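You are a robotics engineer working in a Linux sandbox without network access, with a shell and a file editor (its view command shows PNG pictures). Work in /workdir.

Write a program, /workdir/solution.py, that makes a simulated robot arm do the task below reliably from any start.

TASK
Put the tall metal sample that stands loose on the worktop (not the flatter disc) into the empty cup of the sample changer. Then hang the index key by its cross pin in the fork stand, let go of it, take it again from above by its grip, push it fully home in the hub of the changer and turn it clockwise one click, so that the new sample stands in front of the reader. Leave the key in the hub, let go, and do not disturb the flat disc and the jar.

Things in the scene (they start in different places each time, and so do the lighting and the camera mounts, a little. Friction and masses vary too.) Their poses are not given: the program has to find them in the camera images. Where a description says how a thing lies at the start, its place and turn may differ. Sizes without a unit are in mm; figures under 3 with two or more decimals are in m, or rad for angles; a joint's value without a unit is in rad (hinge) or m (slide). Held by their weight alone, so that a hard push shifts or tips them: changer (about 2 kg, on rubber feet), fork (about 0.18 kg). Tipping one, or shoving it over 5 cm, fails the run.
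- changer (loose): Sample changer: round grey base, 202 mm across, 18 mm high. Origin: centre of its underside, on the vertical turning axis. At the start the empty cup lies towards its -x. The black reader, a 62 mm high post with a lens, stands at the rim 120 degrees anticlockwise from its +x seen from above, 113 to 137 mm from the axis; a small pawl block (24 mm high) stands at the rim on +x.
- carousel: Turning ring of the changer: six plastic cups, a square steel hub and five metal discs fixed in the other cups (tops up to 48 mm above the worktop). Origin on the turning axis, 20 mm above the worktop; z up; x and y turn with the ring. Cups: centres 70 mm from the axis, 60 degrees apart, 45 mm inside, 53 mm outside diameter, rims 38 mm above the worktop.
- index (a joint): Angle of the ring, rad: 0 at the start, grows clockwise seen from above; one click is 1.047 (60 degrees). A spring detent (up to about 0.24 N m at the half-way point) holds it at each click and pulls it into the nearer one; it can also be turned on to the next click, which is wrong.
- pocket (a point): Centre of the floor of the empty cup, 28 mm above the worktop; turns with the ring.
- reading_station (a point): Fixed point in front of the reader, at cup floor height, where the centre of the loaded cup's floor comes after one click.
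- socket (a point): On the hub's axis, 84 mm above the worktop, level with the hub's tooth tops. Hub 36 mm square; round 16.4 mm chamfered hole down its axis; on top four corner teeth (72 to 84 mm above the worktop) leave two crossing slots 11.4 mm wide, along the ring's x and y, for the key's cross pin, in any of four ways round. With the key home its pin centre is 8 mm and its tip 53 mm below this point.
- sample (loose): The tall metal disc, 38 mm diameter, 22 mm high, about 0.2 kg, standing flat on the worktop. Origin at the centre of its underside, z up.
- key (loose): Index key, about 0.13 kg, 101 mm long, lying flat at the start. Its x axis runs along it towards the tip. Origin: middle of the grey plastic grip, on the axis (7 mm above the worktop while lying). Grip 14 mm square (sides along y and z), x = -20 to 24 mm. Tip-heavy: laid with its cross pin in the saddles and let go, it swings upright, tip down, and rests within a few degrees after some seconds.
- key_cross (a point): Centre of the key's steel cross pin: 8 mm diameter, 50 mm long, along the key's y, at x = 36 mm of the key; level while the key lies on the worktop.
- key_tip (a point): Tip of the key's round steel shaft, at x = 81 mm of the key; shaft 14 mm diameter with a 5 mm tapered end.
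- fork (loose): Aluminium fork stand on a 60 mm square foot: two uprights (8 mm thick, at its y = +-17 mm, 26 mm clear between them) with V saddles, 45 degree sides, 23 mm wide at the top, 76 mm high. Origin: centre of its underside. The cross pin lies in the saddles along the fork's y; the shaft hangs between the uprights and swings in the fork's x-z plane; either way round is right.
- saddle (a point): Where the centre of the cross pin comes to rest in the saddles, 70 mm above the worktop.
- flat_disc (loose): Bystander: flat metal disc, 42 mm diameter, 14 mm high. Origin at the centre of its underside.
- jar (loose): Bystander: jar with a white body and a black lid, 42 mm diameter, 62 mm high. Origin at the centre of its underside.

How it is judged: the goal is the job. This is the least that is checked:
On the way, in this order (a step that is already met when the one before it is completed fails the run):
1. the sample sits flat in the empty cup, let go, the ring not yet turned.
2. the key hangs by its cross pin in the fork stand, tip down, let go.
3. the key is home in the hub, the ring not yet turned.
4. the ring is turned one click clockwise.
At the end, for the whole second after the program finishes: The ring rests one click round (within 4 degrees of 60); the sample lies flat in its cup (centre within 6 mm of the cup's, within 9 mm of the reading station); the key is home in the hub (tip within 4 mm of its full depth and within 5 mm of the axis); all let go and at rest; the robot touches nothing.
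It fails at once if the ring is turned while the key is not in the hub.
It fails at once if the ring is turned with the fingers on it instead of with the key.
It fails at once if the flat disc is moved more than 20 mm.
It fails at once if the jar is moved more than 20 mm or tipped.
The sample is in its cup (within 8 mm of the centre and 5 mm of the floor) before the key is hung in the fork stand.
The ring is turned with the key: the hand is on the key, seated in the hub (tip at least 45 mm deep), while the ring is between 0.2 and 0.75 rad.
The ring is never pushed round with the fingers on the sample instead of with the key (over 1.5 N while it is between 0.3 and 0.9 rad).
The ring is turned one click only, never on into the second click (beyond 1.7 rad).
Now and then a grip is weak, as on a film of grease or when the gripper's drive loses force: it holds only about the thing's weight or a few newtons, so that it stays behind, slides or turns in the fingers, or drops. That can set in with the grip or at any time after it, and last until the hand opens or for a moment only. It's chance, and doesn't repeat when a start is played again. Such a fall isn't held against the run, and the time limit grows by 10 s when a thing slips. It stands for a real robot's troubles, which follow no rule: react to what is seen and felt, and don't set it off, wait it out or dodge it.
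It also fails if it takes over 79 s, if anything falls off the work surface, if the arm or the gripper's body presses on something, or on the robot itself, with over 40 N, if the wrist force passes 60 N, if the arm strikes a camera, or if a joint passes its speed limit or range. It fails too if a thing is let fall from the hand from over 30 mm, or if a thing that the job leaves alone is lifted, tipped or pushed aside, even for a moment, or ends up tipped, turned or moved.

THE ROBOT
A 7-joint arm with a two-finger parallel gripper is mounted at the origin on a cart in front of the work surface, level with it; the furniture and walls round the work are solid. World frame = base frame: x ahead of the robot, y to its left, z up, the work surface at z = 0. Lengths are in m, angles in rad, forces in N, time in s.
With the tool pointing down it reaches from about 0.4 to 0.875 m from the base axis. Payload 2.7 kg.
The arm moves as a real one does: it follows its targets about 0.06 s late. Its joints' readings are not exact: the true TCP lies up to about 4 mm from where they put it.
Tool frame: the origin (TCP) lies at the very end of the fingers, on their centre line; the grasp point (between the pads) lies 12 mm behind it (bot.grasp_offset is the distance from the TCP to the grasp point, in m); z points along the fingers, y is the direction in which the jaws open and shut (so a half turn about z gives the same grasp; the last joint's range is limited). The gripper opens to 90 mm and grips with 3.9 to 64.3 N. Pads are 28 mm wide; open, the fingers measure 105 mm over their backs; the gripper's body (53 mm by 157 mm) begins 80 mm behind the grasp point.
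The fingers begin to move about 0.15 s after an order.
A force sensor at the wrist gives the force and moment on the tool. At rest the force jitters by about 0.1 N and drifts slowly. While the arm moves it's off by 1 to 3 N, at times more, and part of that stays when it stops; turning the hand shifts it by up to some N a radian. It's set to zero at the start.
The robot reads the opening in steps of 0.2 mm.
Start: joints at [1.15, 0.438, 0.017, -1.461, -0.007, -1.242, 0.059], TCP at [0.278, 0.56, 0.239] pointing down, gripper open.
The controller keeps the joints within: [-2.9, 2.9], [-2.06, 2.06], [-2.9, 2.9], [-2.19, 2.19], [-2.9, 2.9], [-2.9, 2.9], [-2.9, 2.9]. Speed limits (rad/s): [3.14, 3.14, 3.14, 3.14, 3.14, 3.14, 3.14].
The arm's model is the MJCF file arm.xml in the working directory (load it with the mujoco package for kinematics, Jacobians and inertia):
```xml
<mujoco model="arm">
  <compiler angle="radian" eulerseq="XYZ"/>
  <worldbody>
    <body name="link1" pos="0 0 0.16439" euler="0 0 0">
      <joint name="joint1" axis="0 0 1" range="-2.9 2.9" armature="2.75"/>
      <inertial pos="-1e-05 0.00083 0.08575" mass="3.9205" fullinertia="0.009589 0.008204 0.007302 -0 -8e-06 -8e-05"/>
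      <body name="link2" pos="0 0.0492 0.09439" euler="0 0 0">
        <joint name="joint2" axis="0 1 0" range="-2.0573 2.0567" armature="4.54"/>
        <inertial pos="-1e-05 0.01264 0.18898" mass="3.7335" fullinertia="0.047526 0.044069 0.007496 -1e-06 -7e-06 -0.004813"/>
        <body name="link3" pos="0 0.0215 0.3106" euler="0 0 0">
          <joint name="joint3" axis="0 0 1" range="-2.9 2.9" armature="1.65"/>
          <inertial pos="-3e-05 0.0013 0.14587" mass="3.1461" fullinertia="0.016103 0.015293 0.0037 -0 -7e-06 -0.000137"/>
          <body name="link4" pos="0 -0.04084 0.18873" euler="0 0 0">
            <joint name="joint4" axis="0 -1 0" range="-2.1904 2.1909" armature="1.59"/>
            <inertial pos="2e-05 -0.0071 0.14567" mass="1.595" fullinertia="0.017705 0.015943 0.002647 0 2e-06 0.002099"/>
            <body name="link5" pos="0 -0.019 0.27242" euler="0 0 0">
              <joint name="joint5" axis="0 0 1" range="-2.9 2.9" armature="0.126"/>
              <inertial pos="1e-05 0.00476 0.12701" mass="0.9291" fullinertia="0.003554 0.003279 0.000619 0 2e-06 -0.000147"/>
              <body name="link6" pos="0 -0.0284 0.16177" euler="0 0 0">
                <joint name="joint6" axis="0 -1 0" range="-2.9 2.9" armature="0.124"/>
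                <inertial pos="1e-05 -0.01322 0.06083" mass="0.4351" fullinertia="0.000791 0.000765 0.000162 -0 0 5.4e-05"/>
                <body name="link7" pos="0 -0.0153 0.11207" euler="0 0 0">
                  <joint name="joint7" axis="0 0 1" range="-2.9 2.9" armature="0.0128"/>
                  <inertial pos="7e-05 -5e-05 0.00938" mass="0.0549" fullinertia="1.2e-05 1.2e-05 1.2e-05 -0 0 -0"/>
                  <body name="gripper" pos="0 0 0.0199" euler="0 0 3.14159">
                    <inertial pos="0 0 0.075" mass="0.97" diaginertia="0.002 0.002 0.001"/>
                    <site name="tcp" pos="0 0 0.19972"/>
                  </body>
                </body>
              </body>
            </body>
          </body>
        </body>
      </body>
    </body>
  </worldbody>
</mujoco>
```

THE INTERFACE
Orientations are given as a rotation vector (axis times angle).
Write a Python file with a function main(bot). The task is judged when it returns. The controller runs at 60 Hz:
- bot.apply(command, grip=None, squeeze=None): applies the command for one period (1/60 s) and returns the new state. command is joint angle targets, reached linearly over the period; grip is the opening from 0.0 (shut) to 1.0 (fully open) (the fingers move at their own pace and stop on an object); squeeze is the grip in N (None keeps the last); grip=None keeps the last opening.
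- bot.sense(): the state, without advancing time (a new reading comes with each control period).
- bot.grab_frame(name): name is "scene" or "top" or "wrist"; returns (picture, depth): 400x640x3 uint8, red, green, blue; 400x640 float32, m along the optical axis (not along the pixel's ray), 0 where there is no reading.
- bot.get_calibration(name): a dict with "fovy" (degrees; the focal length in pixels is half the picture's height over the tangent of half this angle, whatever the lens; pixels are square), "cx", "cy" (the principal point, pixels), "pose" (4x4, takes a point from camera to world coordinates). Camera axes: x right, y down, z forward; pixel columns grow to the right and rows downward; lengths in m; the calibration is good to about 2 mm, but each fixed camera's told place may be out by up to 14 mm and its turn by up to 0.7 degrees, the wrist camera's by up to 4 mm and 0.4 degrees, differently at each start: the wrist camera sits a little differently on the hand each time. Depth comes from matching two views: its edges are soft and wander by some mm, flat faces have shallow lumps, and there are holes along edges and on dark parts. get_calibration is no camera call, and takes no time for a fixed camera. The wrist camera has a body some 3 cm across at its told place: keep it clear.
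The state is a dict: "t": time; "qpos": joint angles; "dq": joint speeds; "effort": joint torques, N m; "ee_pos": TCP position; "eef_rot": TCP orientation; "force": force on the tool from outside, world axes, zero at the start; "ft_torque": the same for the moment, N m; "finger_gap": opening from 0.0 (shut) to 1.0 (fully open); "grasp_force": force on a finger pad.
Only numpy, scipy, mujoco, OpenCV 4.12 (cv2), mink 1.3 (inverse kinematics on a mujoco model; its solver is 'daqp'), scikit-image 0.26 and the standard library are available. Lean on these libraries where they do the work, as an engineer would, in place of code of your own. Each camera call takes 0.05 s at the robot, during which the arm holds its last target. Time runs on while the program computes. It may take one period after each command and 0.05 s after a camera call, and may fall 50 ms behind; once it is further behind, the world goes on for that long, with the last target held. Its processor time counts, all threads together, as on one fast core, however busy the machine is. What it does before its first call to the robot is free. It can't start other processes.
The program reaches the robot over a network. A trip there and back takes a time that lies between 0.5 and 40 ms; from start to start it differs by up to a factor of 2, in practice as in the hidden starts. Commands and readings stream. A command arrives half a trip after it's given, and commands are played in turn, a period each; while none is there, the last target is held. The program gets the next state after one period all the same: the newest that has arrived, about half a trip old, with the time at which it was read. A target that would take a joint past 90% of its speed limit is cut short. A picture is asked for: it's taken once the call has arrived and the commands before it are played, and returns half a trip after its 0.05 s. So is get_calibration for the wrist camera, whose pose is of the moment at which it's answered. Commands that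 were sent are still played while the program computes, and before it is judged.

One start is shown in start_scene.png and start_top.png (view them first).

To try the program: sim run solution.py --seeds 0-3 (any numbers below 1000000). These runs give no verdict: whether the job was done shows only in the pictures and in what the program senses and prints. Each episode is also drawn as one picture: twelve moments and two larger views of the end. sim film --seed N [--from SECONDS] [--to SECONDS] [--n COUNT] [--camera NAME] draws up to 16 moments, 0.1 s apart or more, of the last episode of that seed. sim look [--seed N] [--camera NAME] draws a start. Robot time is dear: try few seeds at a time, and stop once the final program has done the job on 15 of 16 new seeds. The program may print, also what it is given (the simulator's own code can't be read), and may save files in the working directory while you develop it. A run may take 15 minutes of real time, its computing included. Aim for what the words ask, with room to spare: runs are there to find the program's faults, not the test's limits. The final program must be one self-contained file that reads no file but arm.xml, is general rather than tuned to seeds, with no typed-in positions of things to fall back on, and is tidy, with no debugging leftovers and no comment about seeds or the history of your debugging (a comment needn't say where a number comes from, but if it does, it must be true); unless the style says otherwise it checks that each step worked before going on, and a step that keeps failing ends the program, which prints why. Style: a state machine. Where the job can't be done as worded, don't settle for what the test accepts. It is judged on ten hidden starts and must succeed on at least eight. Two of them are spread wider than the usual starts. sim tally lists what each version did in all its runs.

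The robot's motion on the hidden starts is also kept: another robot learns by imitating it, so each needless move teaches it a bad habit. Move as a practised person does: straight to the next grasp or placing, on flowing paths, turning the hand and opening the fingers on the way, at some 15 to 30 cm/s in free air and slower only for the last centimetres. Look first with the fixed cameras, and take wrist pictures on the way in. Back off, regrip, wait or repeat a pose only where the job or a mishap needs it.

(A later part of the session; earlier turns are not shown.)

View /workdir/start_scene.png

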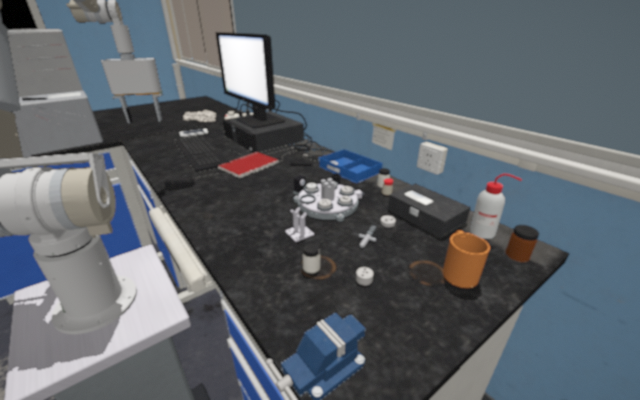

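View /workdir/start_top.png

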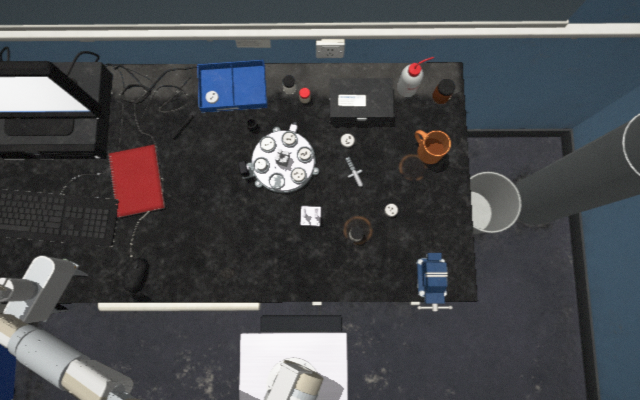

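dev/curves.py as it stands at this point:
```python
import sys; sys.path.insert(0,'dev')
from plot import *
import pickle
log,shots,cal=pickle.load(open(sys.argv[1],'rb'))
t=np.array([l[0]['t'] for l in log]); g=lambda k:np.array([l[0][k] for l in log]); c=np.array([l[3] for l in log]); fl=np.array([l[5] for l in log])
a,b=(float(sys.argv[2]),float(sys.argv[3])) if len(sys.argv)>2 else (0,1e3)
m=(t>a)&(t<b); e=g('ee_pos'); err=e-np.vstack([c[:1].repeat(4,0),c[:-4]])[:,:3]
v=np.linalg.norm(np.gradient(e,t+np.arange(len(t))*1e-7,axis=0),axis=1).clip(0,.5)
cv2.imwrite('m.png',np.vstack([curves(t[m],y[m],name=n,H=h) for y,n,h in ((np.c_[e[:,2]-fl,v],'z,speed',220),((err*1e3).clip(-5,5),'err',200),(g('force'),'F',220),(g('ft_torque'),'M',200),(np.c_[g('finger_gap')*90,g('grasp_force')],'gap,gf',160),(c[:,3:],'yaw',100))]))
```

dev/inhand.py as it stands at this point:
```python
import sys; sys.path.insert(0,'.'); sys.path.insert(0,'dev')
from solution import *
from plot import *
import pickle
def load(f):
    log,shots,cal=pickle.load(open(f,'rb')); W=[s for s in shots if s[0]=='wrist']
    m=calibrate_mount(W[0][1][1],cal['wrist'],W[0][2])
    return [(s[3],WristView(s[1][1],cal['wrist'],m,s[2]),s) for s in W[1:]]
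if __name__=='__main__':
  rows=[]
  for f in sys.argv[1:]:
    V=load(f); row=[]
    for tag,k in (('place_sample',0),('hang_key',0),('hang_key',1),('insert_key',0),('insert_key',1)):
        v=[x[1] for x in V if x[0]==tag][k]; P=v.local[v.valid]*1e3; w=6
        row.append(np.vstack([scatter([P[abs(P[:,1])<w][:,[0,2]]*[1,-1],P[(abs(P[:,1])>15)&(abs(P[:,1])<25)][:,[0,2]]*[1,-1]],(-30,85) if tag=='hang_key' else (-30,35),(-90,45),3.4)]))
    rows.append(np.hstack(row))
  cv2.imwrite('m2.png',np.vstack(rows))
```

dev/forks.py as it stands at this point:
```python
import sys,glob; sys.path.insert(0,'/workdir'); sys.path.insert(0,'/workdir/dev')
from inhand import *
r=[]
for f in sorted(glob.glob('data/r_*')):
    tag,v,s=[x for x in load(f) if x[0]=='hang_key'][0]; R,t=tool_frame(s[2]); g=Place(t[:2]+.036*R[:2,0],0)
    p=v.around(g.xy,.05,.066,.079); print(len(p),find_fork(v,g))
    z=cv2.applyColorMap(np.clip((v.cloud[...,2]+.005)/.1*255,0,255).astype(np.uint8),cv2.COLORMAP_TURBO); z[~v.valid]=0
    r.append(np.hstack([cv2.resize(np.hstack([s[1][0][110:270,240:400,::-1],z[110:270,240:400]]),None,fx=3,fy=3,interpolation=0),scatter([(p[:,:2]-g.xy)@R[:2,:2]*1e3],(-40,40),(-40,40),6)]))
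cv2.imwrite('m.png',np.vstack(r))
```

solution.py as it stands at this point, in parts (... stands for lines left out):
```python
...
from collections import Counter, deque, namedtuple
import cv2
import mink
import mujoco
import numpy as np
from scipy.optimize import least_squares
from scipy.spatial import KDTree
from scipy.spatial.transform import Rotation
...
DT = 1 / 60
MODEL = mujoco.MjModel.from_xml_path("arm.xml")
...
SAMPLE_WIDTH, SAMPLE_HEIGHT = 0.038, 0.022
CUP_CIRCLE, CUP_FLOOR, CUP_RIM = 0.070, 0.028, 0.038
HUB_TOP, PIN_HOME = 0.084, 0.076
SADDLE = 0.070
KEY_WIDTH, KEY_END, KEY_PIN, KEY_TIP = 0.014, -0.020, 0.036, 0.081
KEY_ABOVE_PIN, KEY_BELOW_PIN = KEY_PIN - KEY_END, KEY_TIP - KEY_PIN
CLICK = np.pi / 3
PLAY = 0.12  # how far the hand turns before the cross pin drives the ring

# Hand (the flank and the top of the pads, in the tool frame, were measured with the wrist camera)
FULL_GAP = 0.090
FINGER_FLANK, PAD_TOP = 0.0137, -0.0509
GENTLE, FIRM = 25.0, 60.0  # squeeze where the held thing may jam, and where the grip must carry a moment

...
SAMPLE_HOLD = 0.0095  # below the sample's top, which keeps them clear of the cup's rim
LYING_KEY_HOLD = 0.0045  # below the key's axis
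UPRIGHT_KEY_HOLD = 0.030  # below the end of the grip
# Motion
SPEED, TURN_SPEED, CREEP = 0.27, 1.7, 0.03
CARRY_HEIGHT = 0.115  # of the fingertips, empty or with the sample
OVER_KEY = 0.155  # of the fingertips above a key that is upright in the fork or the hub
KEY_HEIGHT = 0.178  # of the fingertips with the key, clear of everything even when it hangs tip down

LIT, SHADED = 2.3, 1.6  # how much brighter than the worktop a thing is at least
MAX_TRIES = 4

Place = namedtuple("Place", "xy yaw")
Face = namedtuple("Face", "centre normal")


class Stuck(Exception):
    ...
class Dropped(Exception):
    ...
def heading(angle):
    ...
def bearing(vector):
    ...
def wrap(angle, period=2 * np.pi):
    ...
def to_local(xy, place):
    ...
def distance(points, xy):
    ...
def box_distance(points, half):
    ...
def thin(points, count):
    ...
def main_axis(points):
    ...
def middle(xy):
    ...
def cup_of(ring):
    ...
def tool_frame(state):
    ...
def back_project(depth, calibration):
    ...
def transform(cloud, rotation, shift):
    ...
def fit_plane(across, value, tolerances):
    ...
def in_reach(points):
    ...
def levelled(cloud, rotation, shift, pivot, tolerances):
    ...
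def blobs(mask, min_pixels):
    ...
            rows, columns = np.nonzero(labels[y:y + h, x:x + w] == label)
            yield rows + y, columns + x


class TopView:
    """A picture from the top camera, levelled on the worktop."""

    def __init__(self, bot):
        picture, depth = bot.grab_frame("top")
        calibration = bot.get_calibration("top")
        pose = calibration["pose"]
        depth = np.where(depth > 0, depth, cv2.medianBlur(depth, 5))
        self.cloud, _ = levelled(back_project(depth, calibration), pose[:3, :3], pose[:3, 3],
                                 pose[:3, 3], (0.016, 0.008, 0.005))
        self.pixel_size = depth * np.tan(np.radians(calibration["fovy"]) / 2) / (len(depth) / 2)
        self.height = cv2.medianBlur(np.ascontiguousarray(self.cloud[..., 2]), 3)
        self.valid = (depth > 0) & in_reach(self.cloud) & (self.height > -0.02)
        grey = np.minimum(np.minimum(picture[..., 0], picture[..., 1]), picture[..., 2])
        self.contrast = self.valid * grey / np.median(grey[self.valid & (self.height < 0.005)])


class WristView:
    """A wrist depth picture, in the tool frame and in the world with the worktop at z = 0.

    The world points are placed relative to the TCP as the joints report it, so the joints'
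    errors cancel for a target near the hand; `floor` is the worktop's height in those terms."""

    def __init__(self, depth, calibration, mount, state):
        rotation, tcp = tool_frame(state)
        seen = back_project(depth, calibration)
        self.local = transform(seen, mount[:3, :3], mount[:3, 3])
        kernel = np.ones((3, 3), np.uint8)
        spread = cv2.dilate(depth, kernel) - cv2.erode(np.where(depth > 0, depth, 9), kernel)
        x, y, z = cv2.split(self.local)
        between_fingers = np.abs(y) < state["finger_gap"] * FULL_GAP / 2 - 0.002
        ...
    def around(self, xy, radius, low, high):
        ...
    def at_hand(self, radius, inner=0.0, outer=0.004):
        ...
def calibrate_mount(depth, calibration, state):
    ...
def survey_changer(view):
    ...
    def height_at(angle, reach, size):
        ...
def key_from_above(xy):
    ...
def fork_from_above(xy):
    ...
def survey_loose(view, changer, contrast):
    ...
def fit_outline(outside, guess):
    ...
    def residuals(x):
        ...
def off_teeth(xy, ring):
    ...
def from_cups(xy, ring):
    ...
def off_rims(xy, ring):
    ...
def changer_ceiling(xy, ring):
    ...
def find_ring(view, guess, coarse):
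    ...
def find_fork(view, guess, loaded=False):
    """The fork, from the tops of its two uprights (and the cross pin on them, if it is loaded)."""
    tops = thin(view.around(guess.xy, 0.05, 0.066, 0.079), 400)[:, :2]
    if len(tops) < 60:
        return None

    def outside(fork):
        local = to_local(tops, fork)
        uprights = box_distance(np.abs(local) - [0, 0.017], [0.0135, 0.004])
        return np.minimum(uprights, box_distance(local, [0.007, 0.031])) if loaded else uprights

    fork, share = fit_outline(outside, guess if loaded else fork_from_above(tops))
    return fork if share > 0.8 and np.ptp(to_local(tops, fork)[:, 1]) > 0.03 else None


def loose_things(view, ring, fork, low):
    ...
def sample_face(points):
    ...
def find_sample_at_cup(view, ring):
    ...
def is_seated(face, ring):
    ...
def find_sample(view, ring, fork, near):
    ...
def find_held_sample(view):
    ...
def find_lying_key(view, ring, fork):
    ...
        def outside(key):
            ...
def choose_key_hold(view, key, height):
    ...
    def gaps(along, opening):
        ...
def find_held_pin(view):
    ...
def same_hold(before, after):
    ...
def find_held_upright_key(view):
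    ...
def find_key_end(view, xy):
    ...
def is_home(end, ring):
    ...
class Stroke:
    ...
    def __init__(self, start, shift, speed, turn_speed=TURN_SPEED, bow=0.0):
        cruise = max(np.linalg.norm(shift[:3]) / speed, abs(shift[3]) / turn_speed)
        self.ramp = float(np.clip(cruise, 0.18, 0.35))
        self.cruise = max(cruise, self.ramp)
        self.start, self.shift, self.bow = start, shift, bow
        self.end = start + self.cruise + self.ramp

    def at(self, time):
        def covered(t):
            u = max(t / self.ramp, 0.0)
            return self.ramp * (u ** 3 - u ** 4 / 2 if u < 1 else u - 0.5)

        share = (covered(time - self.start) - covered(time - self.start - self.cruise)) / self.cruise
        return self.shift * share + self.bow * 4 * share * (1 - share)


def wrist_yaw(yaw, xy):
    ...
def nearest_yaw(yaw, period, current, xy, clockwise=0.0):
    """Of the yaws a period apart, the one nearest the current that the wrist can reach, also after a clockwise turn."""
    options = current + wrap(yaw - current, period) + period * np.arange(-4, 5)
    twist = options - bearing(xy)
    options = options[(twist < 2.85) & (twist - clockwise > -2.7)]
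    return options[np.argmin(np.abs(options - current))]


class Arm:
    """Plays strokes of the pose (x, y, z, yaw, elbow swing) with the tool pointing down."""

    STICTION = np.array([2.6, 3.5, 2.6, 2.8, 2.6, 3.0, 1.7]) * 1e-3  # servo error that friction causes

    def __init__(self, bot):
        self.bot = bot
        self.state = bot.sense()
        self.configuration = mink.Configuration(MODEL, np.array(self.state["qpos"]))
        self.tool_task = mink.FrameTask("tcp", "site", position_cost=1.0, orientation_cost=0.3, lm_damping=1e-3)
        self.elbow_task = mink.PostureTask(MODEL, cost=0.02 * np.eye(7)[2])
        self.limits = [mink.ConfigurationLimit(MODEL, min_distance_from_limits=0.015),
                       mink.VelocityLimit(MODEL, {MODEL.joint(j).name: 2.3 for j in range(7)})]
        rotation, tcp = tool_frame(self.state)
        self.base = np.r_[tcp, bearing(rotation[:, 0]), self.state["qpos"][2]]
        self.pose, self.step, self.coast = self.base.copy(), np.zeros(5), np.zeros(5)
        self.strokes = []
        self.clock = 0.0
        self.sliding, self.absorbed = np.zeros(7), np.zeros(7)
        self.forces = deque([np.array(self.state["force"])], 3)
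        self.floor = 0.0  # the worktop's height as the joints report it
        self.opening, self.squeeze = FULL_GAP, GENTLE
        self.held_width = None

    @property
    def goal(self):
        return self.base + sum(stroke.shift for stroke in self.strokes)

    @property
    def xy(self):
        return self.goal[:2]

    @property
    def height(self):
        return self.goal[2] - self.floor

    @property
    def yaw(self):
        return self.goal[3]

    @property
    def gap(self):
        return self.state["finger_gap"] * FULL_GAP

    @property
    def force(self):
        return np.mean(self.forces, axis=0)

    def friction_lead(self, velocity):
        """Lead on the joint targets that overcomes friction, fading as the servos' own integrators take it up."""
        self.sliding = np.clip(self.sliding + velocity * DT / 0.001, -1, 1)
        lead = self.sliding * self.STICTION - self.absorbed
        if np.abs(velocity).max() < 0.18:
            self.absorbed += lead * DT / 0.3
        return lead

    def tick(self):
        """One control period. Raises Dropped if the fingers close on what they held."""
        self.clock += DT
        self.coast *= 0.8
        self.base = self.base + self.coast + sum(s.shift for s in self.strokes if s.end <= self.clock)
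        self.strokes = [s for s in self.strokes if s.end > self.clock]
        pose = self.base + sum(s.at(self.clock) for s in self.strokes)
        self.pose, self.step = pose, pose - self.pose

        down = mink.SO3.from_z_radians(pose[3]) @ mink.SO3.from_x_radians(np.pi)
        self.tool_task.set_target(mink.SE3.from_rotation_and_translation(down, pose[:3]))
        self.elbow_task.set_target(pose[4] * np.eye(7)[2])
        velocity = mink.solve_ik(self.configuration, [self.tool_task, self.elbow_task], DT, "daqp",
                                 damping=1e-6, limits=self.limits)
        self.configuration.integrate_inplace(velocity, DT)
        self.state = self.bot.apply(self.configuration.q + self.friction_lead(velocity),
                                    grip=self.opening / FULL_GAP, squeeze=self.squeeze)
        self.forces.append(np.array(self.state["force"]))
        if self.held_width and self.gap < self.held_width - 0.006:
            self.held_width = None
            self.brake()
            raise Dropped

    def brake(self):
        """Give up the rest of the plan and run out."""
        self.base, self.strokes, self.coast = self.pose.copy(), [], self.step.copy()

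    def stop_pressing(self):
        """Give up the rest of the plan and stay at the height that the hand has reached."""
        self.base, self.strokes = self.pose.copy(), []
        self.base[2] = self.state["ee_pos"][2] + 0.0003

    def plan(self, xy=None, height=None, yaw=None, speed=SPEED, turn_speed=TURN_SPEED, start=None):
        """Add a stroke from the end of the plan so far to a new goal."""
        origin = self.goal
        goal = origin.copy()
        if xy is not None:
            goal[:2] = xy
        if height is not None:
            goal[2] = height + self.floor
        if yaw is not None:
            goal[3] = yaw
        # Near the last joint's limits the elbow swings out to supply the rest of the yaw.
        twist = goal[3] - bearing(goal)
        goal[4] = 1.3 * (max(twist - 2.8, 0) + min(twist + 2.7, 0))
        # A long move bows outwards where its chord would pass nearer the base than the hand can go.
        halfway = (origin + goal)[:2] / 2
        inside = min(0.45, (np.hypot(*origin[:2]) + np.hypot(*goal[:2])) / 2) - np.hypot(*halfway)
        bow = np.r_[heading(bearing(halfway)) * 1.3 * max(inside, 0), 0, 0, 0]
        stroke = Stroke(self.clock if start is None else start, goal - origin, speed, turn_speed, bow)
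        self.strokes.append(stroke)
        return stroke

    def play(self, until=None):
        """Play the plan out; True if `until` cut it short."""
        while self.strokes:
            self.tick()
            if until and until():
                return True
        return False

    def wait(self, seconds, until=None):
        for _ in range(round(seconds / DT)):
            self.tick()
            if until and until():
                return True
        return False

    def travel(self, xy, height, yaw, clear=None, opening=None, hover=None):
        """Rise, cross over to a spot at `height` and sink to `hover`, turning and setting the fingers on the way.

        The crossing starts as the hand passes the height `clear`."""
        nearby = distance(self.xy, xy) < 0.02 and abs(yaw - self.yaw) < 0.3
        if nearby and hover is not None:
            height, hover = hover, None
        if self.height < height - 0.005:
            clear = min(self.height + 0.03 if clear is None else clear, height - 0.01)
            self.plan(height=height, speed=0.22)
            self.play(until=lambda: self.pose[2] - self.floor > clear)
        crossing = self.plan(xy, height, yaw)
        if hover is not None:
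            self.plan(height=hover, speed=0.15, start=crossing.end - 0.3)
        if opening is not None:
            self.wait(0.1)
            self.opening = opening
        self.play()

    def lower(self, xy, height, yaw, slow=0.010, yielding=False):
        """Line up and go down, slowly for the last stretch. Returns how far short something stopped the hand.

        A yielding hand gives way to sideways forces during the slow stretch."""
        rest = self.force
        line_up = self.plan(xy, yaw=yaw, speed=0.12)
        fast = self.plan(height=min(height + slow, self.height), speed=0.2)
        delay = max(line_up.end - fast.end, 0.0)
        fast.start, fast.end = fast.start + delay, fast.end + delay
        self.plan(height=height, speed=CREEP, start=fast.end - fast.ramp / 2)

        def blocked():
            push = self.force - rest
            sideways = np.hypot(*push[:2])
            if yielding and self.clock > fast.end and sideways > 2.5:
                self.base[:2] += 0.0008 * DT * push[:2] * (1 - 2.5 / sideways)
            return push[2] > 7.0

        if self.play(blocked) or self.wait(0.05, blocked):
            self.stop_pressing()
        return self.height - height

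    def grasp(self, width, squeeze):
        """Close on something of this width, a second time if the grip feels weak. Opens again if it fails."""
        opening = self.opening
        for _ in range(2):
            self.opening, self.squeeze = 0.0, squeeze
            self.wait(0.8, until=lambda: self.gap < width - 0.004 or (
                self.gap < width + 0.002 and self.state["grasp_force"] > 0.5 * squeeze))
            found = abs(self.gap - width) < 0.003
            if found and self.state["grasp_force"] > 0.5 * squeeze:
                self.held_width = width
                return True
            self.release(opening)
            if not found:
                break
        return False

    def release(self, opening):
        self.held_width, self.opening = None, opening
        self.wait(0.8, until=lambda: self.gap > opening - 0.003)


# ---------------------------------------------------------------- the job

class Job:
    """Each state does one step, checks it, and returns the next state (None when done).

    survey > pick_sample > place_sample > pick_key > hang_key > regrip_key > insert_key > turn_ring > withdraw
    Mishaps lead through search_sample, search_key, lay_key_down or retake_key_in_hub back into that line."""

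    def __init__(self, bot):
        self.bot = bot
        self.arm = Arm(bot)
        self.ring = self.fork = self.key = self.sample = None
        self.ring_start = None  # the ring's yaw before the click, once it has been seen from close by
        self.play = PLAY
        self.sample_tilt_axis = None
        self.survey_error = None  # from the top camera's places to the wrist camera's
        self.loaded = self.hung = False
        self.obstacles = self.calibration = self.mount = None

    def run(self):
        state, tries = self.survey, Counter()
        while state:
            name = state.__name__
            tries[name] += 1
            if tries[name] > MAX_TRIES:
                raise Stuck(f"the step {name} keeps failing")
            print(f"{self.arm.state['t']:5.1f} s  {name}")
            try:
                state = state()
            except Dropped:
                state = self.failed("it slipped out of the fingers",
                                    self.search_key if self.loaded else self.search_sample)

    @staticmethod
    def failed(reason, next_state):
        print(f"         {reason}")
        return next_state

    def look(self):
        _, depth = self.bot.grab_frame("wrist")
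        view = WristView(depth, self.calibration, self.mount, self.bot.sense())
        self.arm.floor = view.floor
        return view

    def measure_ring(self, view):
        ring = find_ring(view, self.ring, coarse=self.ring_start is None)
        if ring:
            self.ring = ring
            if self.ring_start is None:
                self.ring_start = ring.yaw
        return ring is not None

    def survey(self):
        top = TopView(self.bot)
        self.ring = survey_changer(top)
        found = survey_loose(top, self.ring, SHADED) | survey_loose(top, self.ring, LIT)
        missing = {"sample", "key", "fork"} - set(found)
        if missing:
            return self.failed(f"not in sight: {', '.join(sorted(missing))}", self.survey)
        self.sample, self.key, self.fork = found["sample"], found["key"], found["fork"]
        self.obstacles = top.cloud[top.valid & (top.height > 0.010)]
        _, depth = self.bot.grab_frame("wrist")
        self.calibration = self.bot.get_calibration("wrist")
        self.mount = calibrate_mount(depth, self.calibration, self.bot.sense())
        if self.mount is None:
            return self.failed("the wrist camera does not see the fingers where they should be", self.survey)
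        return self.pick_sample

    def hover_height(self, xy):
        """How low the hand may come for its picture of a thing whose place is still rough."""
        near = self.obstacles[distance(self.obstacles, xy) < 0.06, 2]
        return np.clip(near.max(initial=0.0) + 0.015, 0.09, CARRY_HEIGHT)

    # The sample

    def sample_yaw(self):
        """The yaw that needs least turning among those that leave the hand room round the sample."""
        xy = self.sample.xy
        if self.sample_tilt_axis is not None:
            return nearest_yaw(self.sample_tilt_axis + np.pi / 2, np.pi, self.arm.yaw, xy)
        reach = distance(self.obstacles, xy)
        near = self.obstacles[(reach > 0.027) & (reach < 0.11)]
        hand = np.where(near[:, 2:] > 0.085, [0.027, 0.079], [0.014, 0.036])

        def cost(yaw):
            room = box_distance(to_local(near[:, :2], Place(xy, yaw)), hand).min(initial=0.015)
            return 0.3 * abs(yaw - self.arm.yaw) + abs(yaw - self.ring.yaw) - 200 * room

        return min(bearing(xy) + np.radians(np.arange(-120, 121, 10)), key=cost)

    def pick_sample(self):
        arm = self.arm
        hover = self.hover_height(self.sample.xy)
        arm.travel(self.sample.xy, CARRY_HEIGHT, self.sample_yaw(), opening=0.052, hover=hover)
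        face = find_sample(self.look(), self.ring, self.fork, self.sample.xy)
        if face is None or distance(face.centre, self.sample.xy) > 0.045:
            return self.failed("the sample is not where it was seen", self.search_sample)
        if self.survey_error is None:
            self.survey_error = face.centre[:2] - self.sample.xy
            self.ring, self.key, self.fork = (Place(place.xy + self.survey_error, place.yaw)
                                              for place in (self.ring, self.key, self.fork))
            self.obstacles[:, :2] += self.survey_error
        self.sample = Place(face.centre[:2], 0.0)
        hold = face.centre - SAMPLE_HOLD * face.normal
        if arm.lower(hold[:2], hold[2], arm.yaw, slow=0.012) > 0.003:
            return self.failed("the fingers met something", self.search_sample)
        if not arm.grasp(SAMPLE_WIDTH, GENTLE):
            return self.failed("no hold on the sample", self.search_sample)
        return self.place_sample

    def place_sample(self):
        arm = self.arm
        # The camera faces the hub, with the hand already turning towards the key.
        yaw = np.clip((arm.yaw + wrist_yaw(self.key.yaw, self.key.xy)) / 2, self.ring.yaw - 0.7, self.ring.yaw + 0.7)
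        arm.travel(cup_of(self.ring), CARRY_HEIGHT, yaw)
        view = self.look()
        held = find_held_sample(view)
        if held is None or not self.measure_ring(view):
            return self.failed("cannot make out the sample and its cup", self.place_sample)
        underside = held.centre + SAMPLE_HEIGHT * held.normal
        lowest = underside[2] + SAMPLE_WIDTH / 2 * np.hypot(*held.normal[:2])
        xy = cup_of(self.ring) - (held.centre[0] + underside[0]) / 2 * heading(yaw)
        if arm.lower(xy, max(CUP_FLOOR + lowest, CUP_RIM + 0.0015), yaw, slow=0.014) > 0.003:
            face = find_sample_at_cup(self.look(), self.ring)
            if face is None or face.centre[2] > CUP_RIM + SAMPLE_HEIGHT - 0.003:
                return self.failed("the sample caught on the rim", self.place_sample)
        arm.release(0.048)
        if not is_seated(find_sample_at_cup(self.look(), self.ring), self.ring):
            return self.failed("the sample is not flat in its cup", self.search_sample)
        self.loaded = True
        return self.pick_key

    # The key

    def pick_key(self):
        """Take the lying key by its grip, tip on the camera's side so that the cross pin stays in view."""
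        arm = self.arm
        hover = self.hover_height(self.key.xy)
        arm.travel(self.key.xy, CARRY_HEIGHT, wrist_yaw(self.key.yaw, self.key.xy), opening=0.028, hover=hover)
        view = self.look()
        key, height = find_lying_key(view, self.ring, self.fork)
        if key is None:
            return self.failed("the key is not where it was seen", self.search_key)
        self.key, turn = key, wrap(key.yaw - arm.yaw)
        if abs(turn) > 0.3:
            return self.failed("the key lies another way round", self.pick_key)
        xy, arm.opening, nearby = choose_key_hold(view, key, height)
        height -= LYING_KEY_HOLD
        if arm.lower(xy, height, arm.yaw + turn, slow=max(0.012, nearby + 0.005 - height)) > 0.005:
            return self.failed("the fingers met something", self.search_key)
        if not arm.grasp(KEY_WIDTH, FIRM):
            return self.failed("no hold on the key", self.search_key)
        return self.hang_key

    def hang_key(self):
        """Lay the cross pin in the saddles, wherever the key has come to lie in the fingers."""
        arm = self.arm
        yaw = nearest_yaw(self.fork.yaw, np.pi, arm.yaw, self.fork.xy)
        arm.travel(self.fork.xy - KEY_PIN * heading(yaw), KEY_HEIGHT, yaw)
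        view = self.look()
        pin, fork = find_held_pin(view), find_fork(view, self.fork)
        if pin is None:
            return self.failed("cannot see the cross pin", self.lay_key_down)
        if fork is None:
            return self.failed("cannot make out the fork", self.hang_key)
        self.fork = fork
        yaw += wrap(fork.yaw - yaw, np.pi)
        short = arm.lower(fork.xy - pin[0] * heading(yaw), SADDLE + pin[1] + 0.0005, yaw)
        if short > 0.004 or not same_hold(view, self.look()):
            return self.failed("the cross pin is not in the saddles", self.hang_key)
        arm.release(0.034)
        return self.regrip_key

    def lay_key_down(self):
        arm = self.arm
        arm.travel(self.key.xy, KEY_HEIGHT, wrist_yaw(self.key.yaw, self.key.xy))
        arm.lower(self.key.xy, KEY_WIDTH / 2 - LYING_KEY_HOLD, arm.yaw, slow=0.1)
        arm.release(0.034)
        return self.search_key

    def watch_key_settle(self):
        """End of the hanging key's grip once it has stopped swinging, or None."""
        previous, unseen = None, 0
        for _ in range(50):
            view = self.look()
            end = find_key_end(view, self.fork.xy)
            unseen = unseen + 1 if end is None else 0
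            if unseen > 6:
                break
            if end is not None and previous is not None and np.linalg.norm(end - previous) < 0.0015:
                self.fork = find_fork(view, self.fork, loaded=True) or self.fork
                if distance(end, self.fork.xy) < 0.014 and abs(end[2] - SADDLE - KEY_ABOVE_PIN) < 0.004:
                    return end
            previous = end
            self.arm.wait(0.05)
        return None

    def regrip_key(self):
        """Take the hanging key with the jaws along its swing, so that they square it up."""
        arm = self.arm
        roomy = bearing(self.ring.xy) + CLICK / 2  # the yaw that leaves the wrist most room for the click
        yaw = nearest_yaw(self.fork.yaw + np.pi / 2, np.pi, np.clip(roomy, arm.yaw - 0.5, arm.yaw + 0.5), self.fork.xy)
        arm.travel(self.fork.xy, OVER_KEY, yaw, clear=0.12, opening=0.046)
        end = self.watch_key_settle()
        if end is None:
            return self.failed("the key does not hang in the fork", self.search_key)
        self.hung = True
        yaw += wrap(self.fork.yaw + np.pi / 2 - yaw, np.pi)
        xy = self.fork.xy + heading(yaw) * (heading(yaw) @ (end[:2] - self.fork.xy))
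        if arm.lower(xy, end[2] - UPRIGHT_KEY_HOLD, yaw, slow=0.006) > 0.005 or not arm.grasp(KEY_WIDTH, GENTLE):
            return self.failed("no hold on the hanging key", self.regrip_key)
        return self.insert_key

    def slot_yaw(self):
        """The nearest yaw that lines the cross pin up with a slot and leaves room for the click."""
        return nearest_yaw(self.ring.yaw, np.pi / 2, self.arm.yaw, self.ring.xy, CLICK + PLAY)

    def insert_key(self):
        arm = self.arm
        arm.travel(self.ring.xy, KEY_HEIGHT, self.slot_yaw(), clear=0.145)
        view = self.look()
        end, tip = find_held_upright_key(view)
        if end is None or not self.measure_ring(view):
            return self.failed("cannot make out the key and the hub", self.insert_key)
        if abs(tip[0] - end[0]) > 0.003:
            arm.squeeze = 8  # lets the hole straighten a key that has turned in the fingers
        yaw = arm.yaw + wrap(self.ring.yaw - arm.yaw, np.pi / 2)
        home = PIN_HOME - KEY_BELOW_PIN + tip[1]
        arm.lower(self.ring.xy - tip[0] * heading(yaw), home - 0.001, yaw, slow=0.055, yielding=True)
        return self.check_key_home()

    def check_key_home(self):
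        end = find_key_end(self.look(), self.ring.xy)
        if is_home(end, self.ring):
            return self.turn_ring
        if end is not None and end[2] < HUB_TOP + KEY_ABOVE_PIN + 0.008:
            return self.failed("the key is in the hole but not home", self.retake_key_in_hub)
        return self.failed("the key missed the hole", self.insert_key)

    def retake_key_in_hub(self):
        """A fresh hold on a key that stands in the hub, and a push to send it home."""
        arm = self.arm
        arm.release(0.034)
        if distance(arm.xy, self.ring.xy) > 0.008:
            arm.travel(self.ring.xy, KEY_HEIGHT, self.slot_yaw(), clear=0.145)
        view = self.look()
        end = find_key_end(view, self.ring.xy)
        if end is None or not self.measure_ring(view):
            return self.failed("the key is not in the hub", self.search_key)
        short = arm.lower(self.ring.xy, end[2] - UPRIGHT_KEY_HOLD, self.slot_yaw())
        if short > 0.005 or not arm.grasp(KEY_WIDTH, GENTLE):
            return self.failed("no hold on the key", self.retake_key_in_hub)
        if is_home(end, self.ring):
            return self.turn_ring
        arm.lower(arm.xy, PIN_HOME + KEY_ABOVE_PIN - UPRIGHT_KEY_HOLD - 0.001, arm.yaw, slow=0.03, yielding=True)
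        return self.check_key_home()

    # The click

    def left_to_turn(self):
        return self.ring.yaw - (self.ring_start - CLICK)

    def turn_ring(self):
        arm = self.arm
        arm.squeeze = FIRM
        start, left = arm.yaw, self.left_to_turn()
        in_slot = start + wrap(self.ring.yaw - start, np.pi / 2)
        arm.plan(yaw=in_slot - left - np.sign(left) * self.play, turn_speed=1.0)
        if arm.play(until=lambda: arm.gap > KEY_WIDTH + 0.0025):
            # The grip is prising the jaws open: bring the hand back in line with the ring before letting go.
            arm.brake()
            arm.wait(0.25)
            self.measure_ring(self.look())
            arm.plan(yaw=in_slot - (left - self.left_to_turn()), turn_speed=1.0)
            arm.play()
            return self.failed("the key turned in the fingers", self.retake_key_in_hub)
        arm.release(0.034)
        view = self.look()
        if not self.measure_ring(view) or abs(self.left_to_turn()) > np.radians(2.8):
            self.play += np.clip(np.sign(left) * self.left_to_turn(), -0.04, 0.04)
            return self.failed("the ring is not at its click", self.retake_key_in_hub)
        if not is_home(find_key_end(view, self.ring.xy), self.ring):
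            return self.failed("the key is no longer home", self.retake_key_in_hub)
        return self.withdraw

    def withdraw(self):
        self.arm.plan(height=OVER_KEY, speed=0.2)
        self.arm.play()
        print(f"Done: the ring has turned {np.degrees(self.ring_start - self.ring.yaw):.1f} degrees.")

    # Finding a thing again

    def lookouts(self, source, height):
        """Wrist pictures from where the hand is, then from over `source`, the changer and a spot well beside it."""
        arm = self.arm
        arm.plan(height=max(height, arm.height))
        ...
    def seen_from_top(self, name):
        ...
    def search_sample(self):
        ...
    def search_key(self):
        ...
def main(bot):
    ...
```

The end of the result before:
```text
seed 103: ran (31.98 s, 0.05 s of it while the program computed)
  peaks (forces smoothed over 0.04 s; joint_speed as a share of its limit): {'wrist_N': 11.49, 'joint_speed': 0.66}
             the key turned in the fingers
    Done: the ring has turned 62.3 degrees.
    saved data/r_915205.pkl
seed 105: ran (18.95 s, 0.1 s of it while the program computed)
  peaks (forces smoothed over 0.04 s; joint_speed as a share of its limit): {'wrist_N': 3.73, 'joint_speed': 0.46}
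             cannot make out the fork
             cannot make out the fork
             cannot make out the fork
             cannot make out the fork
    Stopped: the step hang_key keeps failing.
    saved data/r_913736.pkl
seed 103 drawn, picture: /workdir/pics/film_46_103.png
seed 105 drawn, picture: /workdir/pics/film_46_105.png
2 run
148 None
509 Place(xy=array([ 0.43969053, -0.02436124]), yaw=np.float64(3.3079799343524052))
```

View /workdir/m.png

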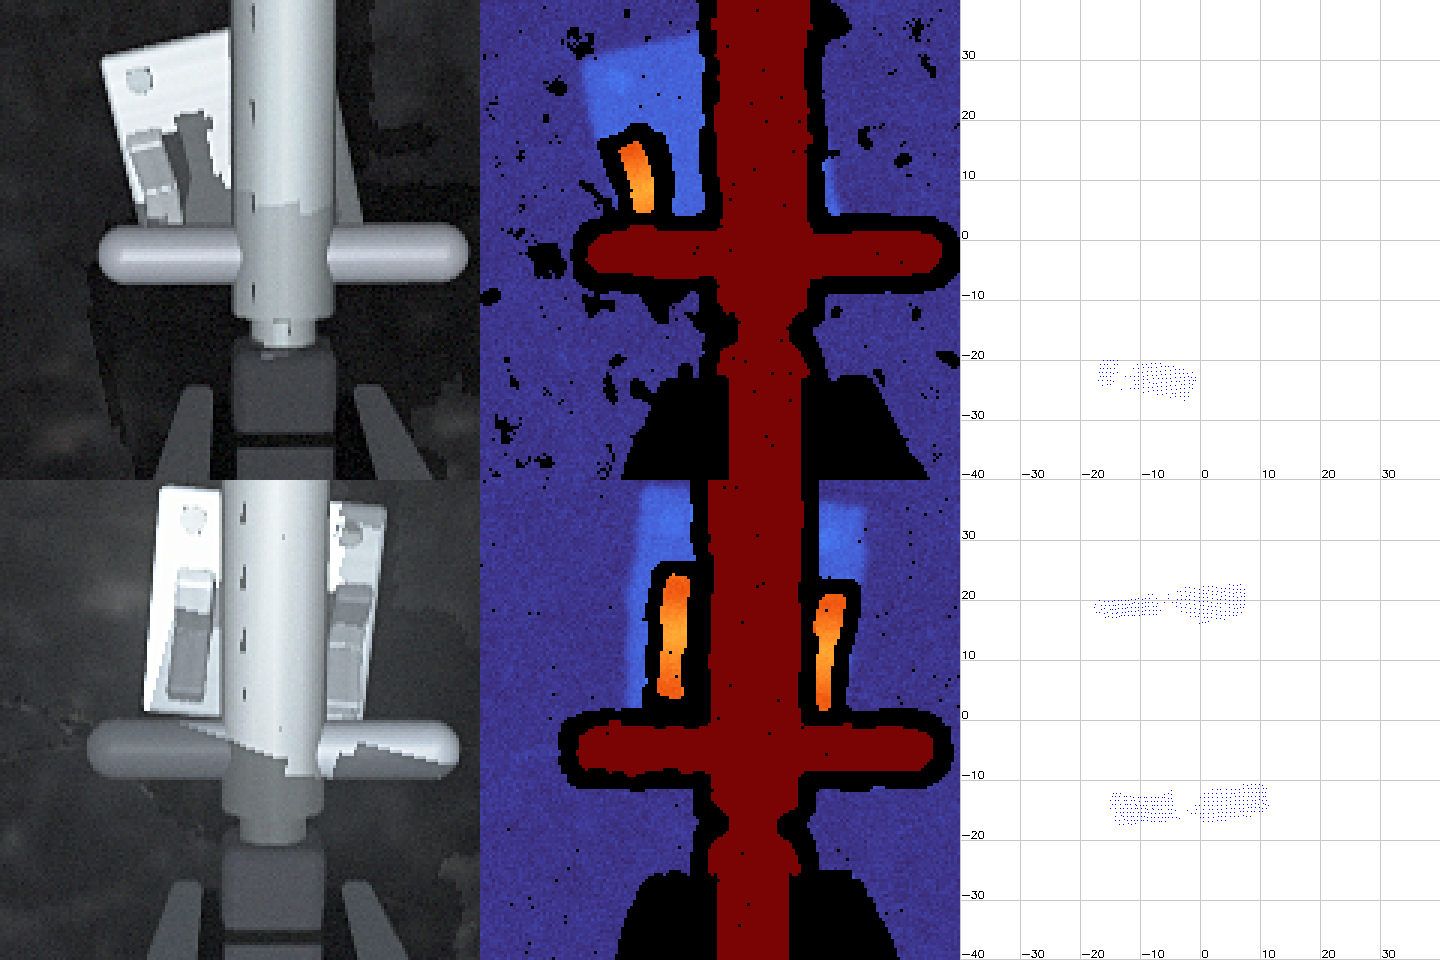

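```bash
cd /workdir; python dev/curves.py data/r_915205.pkl 21 31; python - <<'E'
import sys,glob; sys.path.insert(0,'/workdir'); sys.path.insert(0,'/workdir/dev')
from inhand import *
for f in sorted(glob.glob('data/old/r_*')+glob.glob('data/r_*')):
    V=load(f); out=[]; ring=None
    for tag,v,s in V:
        R,t=tool_frame(s[2]); y=bearing(R[:,0])
        if tag=='place_sample' and ring is None: ring=find_ring(v,Place(t[:2]+.07*R[:2,0],y),True); 
        if tag in('insert_key','check_key_home','turn_ring','retake_key_in_hub'):
            r=find_ring(v,Place(t[:2],ring.yaw if ring else y),False)
            if r:
                ring=ring or r; out.append('%s ring %.1f off %.1f'%(tag[:5],np.degrees(ring.yaw-r.yaw),np.degrees(wrap(r.yaw-y,np.pi/2))))
    print(f[-10:],' | '.join(out))
E
```

View /workdir/m.png

```text
812591.pkl inser ring -49.8 off 0.6 | inser ring -49.6 off -0.0 | turn_ ring 11.0 off 5.5 | turn_ ring 12.1 off 4.2
812718.pkl inser ring -49.9 off 0.2 | inser ring -49.9 off -0.0 | turn_ ring 9.3 off 7.0 | turn_ ring 9.4 off 6.8
812804.pkl inser ring -0.0 off -0.0 | inser ring -0.0 off -0.2 | turn_ ring 59.5 off 6.6 | turn_ ring 59.5 off 6.9
879315.pkl inser ring -50.4 off 0.6 | check ring -50.2 off 0.2 | turn_ ring -37.8 off 27.2 | retak ring -48.2 off 10.5 | turn_ ring 8.1 off 8.5
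883017.pkl 
891699.pkl inser ring 49.8 off -0.3 | check ring 49.9 off -0.0 | turn_ ring -69.4 off 6.2
897111.pkl inser ring -0.4 off 0.2 | retak ring -0.3 off -0.1 | turn_ ring 61.6 off 5.5
898303.pkl inser ring -49.6 off 0.0 | inser ring -49.4 off -0.3 | check ring -49.9 off 0.2 | turn_ ring 10.4 off 6.9
898445.pkl inser ring -49.1 off 0.3 | inser ring -49.2 off 0.5 | check ring -48.9 off -0.1 | turn_ ring 13.3 off 4.5
913736.pkl 
915205.pkl inser ring 49.9 off -0.2 | check ring 49.9 off 0.1 | turn_ ring 70.6 off 32.2 | retak ring 59.9 off 10.8 | turn_ ring -67.9 off 4.7
```

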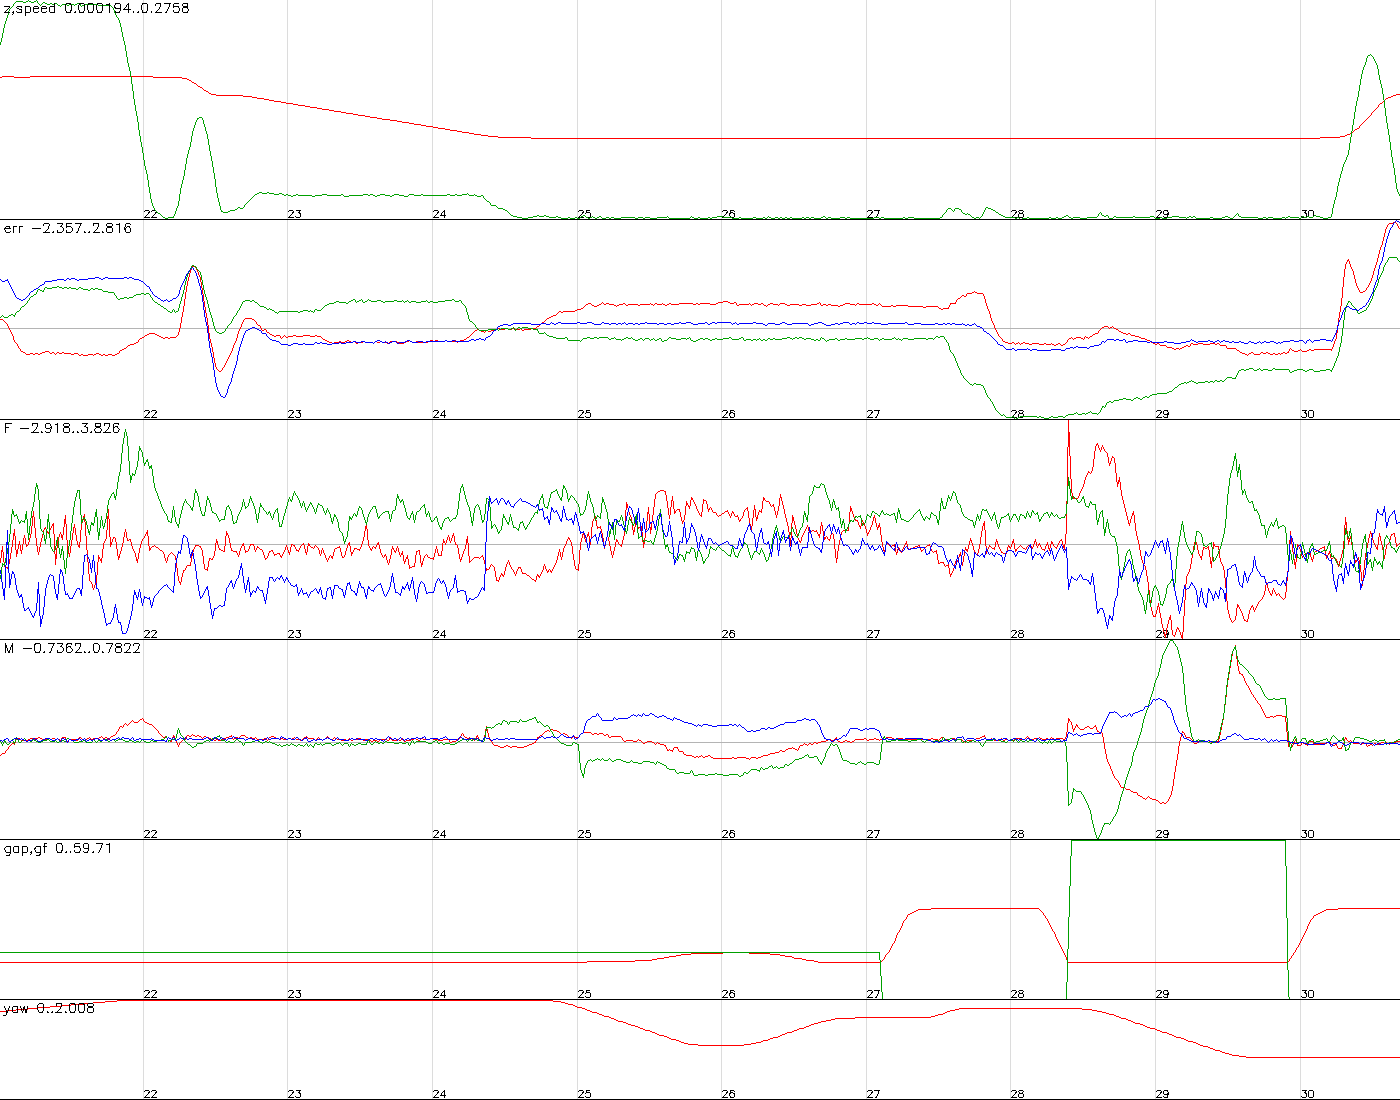

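```bash
cd /workdir; python - <<'E'
s=open('solution.py').read()
def rep(a,b):
    global s
    assert a in s,a; s=s.replace(a,b)
def put(a,b,new):
    global s
    i=s.index(a); j=s.index(b,i); s=s[:i]+new+s[j:]
put("    def turn_ring(self):","    # Finding a thing again",'''    def drive_ring(self, angle):
        """Plan the hand's turn that takes the ring clockwise by an angle, the cross pin's play included."""
        lead = wrap(self.ring.yaw - self.arm.yaw, np.pi / 2)
        bearing_on_teeth = lead * np.sign(angle) > PLAY / 2 and abs(lead) < 1.5 * PLAY
        play = lead if bearing_on_teeth else np.sign(angle) * PLAY
        self.arm.plan(yaw=self.arm.yaw + lead - angle - play, turn_speed=1.0)

    def turn_ring(self):
        arm = self.arm
        arm.squeeze = FIRM
        if not arm.wait(0.3, until=lambda: arm.state["grasp_force"] > 0.6 * FIRM):
            return self.failed("the grip is too weak for the turn", self.retake_key_in_hub)
        self.drive_ring(self.left_to_turn())
        if arm.play(until=lambda: arm.gap > KEY_WIDTH + 0.002):
            return self.failed("the key is prising the fingers open", self.ease_into_click)
        arm.wait(0.05)
        if not self.measure_ring(self.look()):
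            return self.failed("cannot make out the ring", self.let_go)
        if abs(self.left_to_turn()) > np.radians(2.5):
            return self.failed("the ring is not at its click", self.turn_ring)
        return self.let_go

    def ease_into_click(self):
        """With a weak grip, go the way the detent pulls, so that the ring is not let go between two clicks."""
        arm = self.arm
        arm.brake()
        arm.wait(0.25)
        self.measure_ring(self.look())
        self.drive_ring(wrap(self.left_to_turn(), CLICK))
        arm.play()
        return self.let_go

    def let_go(self):
        self.arm.release(0.034)
        view = self.look()
        if not self.measure_ring(view) or abs(self.left_to_turn()) > np.radians(3.2):
            return self.failed("the ring does not rest one click round", self.retake_key_in_hub)
        if not is_home(find_key_end(view, self.ring.xy), self.ring):
            return self.failed("the key is no longer home", self.retake_key_in_hub)
        return self.withdraw

    def withdraw(self):
        self.arm.plan(height=OVER_KEY, speed=0.2)
        self.arm.play()
        print(f"Done: the ring has turned {np.degrees(self.ring_start - self.ring.yaw):.1f} degrees.")

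''')
rep("        self.play = PLAY\n","")
rep("PLAY = 0.12  # how far","PLAY = 0.105  # about how far")
rep("MAX_TRIES = 4","MAX_TRIES = 5")
put("    survey > pick_sample","\n\n    def __init__",'''    survey > pick_sample > place_sample > pick_key > hang_key > regrip_key > insert_key > turn_ring > let_go
    > withdraw. Mishaps lead through search_sample, search_key, lay_key_down, retake_key_in_hub or
    ease_into_click back into that line."""''')
rep('''        arm.travel(self.fork.xy - KEY_PIN * heading(yaw), KEY_HEIGHT, yaw)
''','''        # The picture is taken short of the fork and on its near side, where the held key does not hide it.
        side = heading(yaw + np.pi / 2)
        side *= np.copysign(0.042, side @ (arm.xy - self.fork.xy))
        arm.travel(self.fork.xy - 0.046 * heading(yaw) + side, KEY_HEIGHT, yaw)
''')
rep('''        short = arm.lower(fork.xy - pin[0] * heading(yaw), SADDLE + pin[1] + 0.0005, yaw)
''','''        xy = fork.xy - pin[0] * heading(yaw)
        if pin[1] > 0.003:  # a drooping shaft has to be over the gap before it comes down
            arm.travel(xy, KEY_HEIGHT, yaw)
        short = arm.lower(xy, SADDLE + pin[1] + 0.0005, yaw)
''')
put("        line_up = self.plan(xy","        self.plan(height=height, speed=CREEP",'''        line_up = self.plan(xy, yaw=yaw, speed=0.15)
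        fast = self.plan(height=min(height + slow, self.height), speed=0.2)
        fast.end_after(line_up.end + min(4 * np.hypot(*line_up.shift[:2]), 0.15))
''')
rep('''    def at(self, time):''','''    def end_after(self, time):
        """Put the stroke off so that it ends no sooner than this."""
        delay = max(time - self.end, 0.0)
        self.start, self.end = self.start + delay, self.end + delay

    def at(self, time):''')
rep("view.around(guess.xy, 0.05, 0.066, 0.079)","view.around(guess.xy, 0.05, 0.066, 0.079)")
open('solution.py','w').write(s)
E
rm data/r_*; sim run dev/rec.py --seeds 104,105 | grep -vE '^ +[0-9.]+ s  |printed'; sed -i 's/g=Place(t\[:2\]+.036\*R\[:2,0\],0)/P=v.around(t[:2],.11,.066,.079); g=Place(np.median(P[:,:2],0),0)/; s/110:270,240:400/80:240,U:U+160/g; s/    z=cv2.apply/    U=310 if (g.xy-t[:2])@R[:2,1]>0 else 180\n    z=cv2.apply/' dev/forks.py; python dev/forks.py
echo '[{"state":"hang_key","after":0,"dur":9,"squeeze":3.9},{"state":"turn_ring","after":0.5,"dur":9,"squeeze":10}]' > dev/fault.json; sim run dev/rec.py --seeds 15; rm dev/fault.json
```

View /workdir/m.png

```text
seed 104: ran (29.18 s, 0.06 s of it while the program computed)
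  peaks (forces smoothed over 0.04 s; joint_speed as a share of its limit): {'wrist_N': 8.02, 'joint_speed': 0.55}
    Done: the ring has turned 61.0 degrees.
    saved data/r_923925.pkl
seed 105: ran (29.19 s, 0.06 s of it while the program computed)
  peaks (forces smoothed over 0.04 s; joint_speed as a share of its limit): {'wrist_N': 8.98, 'joint_speed': 0.54}
    Done: the ring has turned 61.7 degrees.
    saved data/r_924178.pkl
seed 104 drawn, picture: /workdir/pics/film_48_104.png
seed 105 drawn, picture: /workdir/pics/film_48_105.png
2 run
591 Place(xy=array([ 0.46620406, -0.08245961]), yaw=np.float64(3.050456434650693))
520 Place(xy=array([ 0.5066208 , -0.04942487]), yaw=np.float64(3.1776095120887446))
seed 15: ran (30.83 s, 0.05 s of it while the program computed)
  peaks (forces smoothed over 0.04 s; joint_speed as a share of its limit): {'wrist_N': 10.27, 'joint_speed': 0.55}
  printed:
      0.0 s  survey
      0.0 s  pick_sample
      5.4 s  place_sample
      9.6 s  pick_key
     14.0 s  hang_key
     17.6 s  regrip_key
     20.6 s  insert_key
     24.7 s  turn_ring
             the ring is not at its click
     26.3 s  turn_ring
             the grip is too weak for the turn
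     26.7 s  retake_key_in_hub
     28.1 s  turn_ring
     28.5 s  let_go
     28.9 s  withdraw
    Done: the ring has turned 61.1 degrees.
    saved data/r_927660.pkl
seed 15 drawn, picture: /workdir/pics/film_49_15.png
1 run
```

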